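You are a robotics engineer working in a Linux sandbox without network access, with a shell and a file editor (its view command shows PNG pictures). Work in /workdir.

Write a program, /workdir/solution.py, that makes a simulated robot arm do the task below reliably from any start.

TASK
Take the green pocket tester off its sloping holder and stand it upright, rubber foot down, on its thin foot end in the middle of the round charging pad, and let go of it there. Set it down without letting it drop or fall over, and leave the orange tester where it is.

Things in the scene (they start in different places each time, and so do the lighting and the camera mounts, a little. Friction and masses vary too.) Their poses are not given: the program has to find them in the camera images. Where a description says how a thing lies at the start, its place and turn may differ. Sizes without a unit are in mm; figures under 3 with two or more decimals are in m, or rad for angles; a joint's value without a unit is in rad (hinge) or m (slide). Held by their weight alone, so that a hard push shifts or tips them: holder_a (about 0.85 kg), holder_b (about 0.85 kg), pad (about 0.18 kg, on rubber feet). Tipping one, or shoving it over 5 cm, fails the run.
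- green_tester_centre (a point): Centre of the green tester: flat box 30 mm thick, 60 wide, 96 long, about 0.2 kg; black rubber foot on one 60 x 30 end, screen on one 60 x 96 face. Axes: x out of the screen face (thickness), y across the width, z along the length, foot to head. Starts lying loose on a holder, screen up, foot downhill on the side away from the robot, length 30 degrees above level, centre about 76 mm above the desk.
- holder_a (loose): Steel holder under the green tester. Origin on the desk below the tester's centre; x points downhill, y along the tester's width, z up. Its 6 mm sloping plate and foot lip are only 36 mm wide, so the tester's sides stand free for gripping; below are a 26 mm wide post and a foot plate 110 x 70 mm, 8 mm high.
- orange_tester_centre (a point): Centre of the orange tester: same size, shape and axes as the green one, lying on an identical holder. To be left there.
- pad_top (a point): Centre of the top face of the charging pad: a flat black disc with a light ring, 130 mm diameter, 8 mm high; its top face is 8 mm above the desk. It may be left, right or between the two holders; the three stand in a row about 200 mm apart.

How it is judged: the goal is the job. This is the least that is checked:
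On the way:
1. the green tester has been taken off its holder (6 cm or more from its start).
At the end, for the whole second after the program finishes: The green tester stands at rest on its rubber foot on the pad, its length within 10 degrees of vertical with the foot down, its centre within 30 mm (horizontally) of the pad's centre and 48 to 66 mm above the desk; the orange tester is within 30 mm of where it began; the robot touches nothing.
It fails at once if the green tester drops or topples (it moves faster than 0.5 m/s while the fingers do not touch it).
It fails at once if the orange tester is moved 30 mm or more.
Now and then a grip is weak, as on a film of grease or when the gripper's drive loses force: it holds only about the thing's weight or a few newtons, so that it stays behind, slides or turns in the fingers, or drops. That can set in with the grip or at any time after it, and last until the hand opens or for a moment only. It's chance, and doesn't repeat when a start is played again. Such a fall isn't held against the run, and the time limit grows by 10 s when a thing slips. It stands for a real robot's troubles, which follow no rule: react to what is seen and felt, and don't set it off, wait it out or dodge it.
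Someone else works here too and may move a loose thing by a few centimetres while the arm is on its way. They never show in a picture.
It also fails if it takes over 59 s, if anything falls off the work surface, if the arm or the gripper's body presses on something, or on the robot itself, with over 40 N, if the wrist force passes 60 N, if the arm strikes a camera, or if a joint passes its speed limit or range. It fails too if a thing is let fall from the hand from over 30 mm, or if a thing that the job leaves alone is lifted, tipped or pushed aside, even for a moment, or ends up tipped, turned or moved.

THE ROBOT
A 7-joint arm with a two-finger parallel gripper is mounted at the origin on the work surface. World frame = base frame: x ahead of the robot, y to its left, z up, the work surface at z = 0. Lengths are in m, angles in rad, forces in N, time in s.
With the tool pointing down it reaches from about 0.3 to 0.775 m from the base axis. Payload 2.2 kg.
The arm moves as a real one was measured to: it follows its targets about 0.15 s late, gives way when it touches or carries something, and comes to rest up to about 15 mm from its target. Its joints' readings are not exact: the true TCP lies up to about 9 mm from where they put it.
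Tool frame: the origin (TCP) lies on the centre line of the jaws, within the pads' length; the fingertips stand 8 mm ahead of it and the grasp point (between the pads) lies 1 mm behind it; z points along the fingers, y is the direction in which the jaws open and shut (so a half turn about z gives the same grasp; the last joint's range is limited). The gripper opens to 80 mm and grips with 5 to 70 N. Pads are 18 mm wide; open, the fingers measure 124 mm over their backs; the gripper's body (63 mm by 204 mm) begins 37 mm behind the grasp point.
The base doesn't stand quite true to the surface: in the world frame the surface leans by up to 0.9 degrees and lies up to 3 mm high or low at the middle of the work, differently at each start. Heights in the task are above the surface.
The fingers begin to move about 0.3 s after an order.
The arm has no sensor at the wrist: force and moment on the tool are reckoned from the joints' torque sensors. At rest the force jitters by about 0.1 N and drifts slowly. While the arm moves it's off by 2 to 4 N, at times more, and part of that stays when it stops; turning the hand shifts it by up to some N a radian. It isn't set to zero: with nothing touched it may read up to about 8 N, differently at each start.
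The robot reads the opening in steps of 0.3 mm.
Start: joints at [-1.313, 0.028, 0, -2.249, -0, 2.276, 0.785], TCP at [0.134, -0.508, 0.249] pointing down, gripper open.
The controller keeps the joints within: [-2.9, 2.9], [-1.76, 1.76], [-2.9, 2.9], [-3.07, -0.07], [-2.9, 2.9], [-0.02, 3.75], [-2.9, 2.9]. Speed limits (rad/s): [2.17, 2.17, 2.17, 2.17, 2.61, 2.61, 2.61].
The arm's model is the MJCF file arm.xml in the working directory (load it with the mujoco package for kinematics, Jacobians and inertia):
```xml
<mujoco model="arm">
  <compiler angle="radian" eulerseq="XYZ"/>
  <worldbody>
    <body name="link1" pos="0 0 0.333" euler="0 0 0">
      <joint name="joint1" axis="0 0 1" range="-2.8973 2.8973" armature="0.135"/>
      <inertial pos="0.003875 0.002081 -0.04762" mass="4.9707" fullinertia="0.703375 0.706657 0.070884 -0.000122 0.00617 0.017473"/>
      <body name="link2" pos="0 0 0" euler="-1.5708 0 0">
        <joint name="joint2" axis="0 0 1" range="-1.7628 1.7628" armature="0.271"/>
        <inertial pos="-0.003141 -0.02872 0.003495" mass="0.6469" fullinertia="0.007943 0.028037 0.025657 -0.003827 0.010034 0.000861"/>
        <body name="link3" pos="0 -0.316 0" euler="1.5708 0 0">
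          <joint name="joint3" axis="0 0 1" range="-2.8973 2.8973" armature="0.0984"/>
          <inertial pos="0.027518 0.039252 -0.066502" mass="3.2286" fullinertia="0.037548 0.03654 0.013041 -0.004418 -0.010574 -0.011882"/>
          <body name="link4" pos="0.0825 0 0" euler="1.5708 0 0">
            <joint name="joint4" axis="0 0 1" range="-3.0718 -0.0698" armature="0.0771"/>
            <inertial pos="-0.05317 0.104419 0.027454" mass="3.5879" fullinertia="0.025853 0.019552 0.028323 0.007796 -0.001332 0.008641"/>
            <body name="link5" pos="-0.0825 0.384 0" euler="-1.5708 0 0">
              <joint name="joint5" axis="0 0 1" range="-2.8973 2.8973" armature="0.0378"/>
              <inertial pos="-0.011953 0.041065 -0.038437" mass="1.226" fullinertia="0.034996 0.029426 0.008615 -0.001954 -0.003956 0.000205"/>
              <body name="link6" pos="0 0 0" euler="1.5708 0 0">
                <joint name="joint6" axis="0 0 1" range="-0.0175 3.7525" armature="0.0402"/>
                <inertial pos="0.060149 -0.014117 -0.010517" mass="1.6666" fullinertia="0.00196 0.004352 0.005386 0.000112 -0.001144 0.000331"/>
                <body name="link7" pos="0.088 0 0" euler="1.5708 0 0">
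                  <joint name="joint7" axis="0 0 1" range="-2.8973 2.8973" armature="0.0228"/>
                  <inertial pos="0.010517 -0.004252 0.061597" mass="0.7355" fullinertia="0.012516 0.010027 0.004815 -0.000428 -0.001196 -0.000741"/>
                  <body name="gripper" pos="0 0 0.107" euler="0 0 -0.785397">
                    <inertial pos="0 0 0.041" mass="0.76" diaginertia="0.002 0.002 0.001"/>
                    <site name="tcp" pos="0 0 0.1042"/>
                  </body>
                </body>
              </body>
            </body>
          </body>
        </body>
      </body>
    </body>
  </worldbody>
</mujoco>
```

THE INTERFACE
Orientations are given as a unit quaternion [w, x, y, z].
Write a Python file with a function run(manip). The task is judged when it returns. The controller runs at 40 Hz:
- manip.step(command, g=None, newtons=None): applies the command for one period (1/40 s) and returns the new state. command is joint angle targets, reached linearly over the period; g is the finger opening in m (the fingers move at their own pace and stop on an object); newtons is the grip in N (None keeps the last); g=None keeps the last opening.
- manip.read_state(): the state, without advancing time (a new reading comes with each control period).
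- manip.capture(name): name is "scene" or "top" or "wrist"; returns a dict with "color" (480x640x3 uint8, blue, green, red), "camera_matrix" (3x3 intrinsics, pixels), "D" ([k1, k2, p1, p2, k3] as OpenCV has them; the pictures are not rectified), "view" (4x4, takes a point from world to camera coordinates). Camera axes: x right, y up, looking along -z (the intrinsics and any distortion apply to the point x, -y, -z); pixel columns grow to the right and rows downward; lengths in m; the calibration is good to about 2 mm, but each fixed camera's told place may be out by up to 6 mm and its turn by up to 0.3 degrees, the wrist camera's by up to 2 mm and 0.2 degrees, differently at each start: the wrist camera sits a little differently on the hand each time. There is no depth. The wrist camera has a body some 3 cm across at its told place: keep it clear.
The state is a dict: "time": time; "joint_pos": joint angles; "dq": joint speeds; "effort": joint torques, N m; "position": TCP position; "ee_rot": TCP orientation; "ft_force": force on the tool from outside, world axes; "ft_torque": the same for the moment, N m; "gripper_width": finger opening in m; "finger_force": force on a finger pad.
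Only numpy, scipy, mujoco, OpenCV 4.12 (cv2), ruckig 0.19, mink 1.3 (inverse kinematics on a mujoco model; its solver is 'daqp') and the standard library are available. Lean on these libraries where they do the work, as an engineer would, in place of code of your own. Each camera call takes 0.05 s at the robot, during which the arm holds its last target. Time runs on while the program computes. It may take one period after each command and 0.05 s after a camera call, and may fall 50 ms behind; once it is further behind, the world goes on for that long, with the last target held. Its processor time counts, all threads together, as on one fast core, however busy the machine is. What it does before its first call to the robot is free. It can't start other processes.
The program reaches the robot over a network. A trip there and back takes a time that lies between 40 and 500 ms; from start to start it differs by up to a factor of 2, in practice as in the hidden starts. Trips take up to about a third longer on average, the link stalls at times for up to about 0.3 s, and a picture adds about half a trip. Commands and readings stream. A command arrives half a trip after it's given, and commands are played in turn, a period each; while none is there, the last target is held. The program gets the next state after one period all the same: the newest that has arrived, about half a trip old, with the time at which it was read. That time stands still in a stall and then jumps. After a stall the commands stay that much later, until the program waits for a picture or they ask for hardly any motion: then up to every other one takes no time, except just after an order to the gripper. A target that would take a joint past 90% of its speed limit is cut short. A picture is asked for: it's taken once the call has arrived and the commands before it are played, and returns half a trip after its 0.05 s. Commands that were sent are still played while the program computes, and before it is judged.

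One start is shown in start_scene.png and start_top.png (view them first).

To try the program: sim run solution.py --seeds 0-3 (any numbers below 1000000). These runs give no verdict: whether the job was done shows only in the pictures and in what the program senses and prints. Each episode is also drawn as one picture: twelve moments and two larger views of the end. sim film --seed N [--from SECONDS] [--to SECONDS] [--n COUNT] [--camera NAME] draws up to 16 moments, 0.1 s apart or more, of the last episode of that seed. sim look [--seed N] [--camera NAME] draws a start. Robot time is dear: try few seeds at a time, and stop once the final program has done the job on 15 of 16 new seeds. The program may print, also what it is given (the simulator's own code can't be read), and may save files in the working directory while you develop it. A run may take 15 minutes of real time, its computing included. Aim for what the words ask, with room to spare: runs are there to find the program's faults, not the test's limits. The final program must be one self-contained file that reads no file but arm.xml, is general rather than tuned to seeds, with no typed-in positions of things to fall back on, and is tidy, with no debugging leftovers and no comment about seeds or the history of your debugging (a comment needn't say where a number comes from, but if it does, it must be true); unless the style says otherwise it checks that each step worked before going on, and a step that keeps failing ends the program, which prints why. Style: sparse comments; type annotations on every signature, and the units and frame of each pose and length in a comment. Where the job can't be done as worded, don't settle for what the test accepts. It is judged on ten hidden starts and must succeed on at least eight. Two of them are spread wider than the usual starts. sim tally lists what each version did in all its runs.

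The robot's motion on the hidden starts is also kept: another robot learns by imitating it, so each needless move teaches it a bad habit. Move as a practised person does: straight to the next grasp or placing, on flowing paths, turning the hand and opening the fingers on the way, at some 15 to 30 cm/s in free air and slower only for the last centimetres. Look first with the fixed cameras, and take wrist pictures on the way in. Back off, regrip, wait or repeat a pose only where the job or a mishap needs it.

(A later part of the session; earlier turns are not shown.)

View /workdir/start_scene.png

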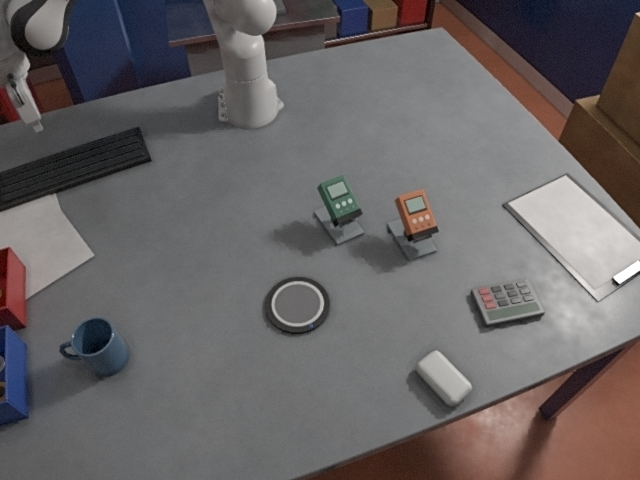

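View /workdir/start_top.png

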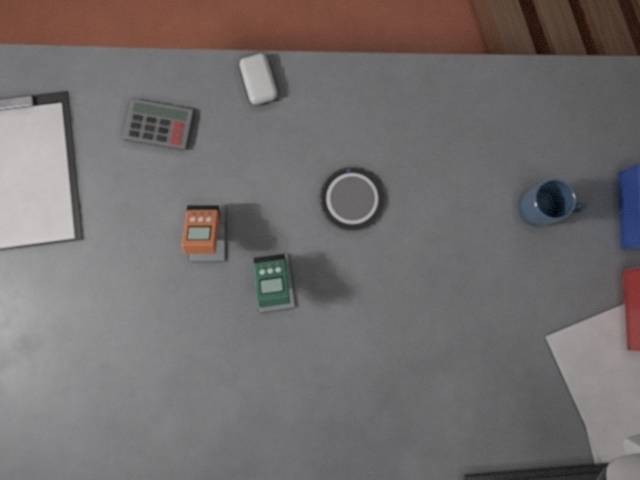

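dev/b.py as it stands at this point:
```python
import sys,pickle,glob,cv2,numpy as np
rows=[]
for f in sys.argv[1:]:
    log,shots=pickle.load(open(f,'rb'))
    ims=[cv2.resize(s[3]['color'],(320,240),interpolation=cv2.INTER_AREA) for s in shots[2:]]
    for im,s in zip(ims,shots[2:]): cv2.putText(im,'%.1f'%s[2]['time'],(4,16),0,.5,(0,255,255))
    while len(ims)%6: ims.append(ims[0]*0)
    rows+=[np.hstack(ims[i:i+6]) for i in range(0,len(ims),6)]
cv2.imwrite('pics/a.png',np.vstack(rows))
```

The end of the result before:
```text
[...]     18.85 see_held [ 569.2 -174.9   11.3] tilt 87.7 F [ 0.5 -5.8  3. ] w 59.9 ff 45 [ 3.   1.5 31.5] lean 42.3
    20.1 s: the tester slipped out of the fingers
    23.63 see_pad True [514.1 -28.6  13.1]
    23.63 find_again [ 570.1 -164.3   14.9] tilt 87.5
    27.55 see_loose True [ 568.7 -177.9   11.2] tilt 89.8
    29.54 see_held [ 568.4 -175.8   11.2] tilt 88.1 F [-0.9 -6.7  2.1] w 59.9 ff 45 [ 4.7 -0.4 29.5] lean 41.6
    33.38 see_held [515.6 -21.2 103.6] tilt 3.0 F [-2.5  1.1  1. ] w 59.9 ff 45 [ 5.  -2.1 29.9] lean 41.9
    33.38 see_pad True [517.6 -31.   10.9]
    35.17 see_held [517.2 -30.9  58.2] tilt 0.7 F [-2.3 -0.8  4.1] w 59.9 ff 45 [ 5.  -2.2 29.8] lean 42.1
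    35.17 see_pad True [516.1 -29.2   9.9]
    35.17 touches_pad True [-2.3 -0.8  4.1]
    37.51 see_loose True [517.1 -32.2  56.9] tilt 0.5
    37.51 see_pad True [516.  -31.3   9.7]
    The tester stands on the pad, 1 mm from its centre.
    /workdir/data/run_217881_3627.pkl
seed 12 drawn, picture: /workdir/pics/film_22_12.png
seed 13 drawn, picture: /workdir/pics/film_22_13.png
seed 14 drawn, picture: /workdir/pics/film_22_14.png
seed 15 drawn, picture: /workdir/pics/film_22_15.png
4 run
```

```bash
cd /workdir; python dev/b.py data/run_217862* data/run_217779* data/run_217881*
```

View /workdir/pics/a.png

View /workdir/pics/film_22_12.png

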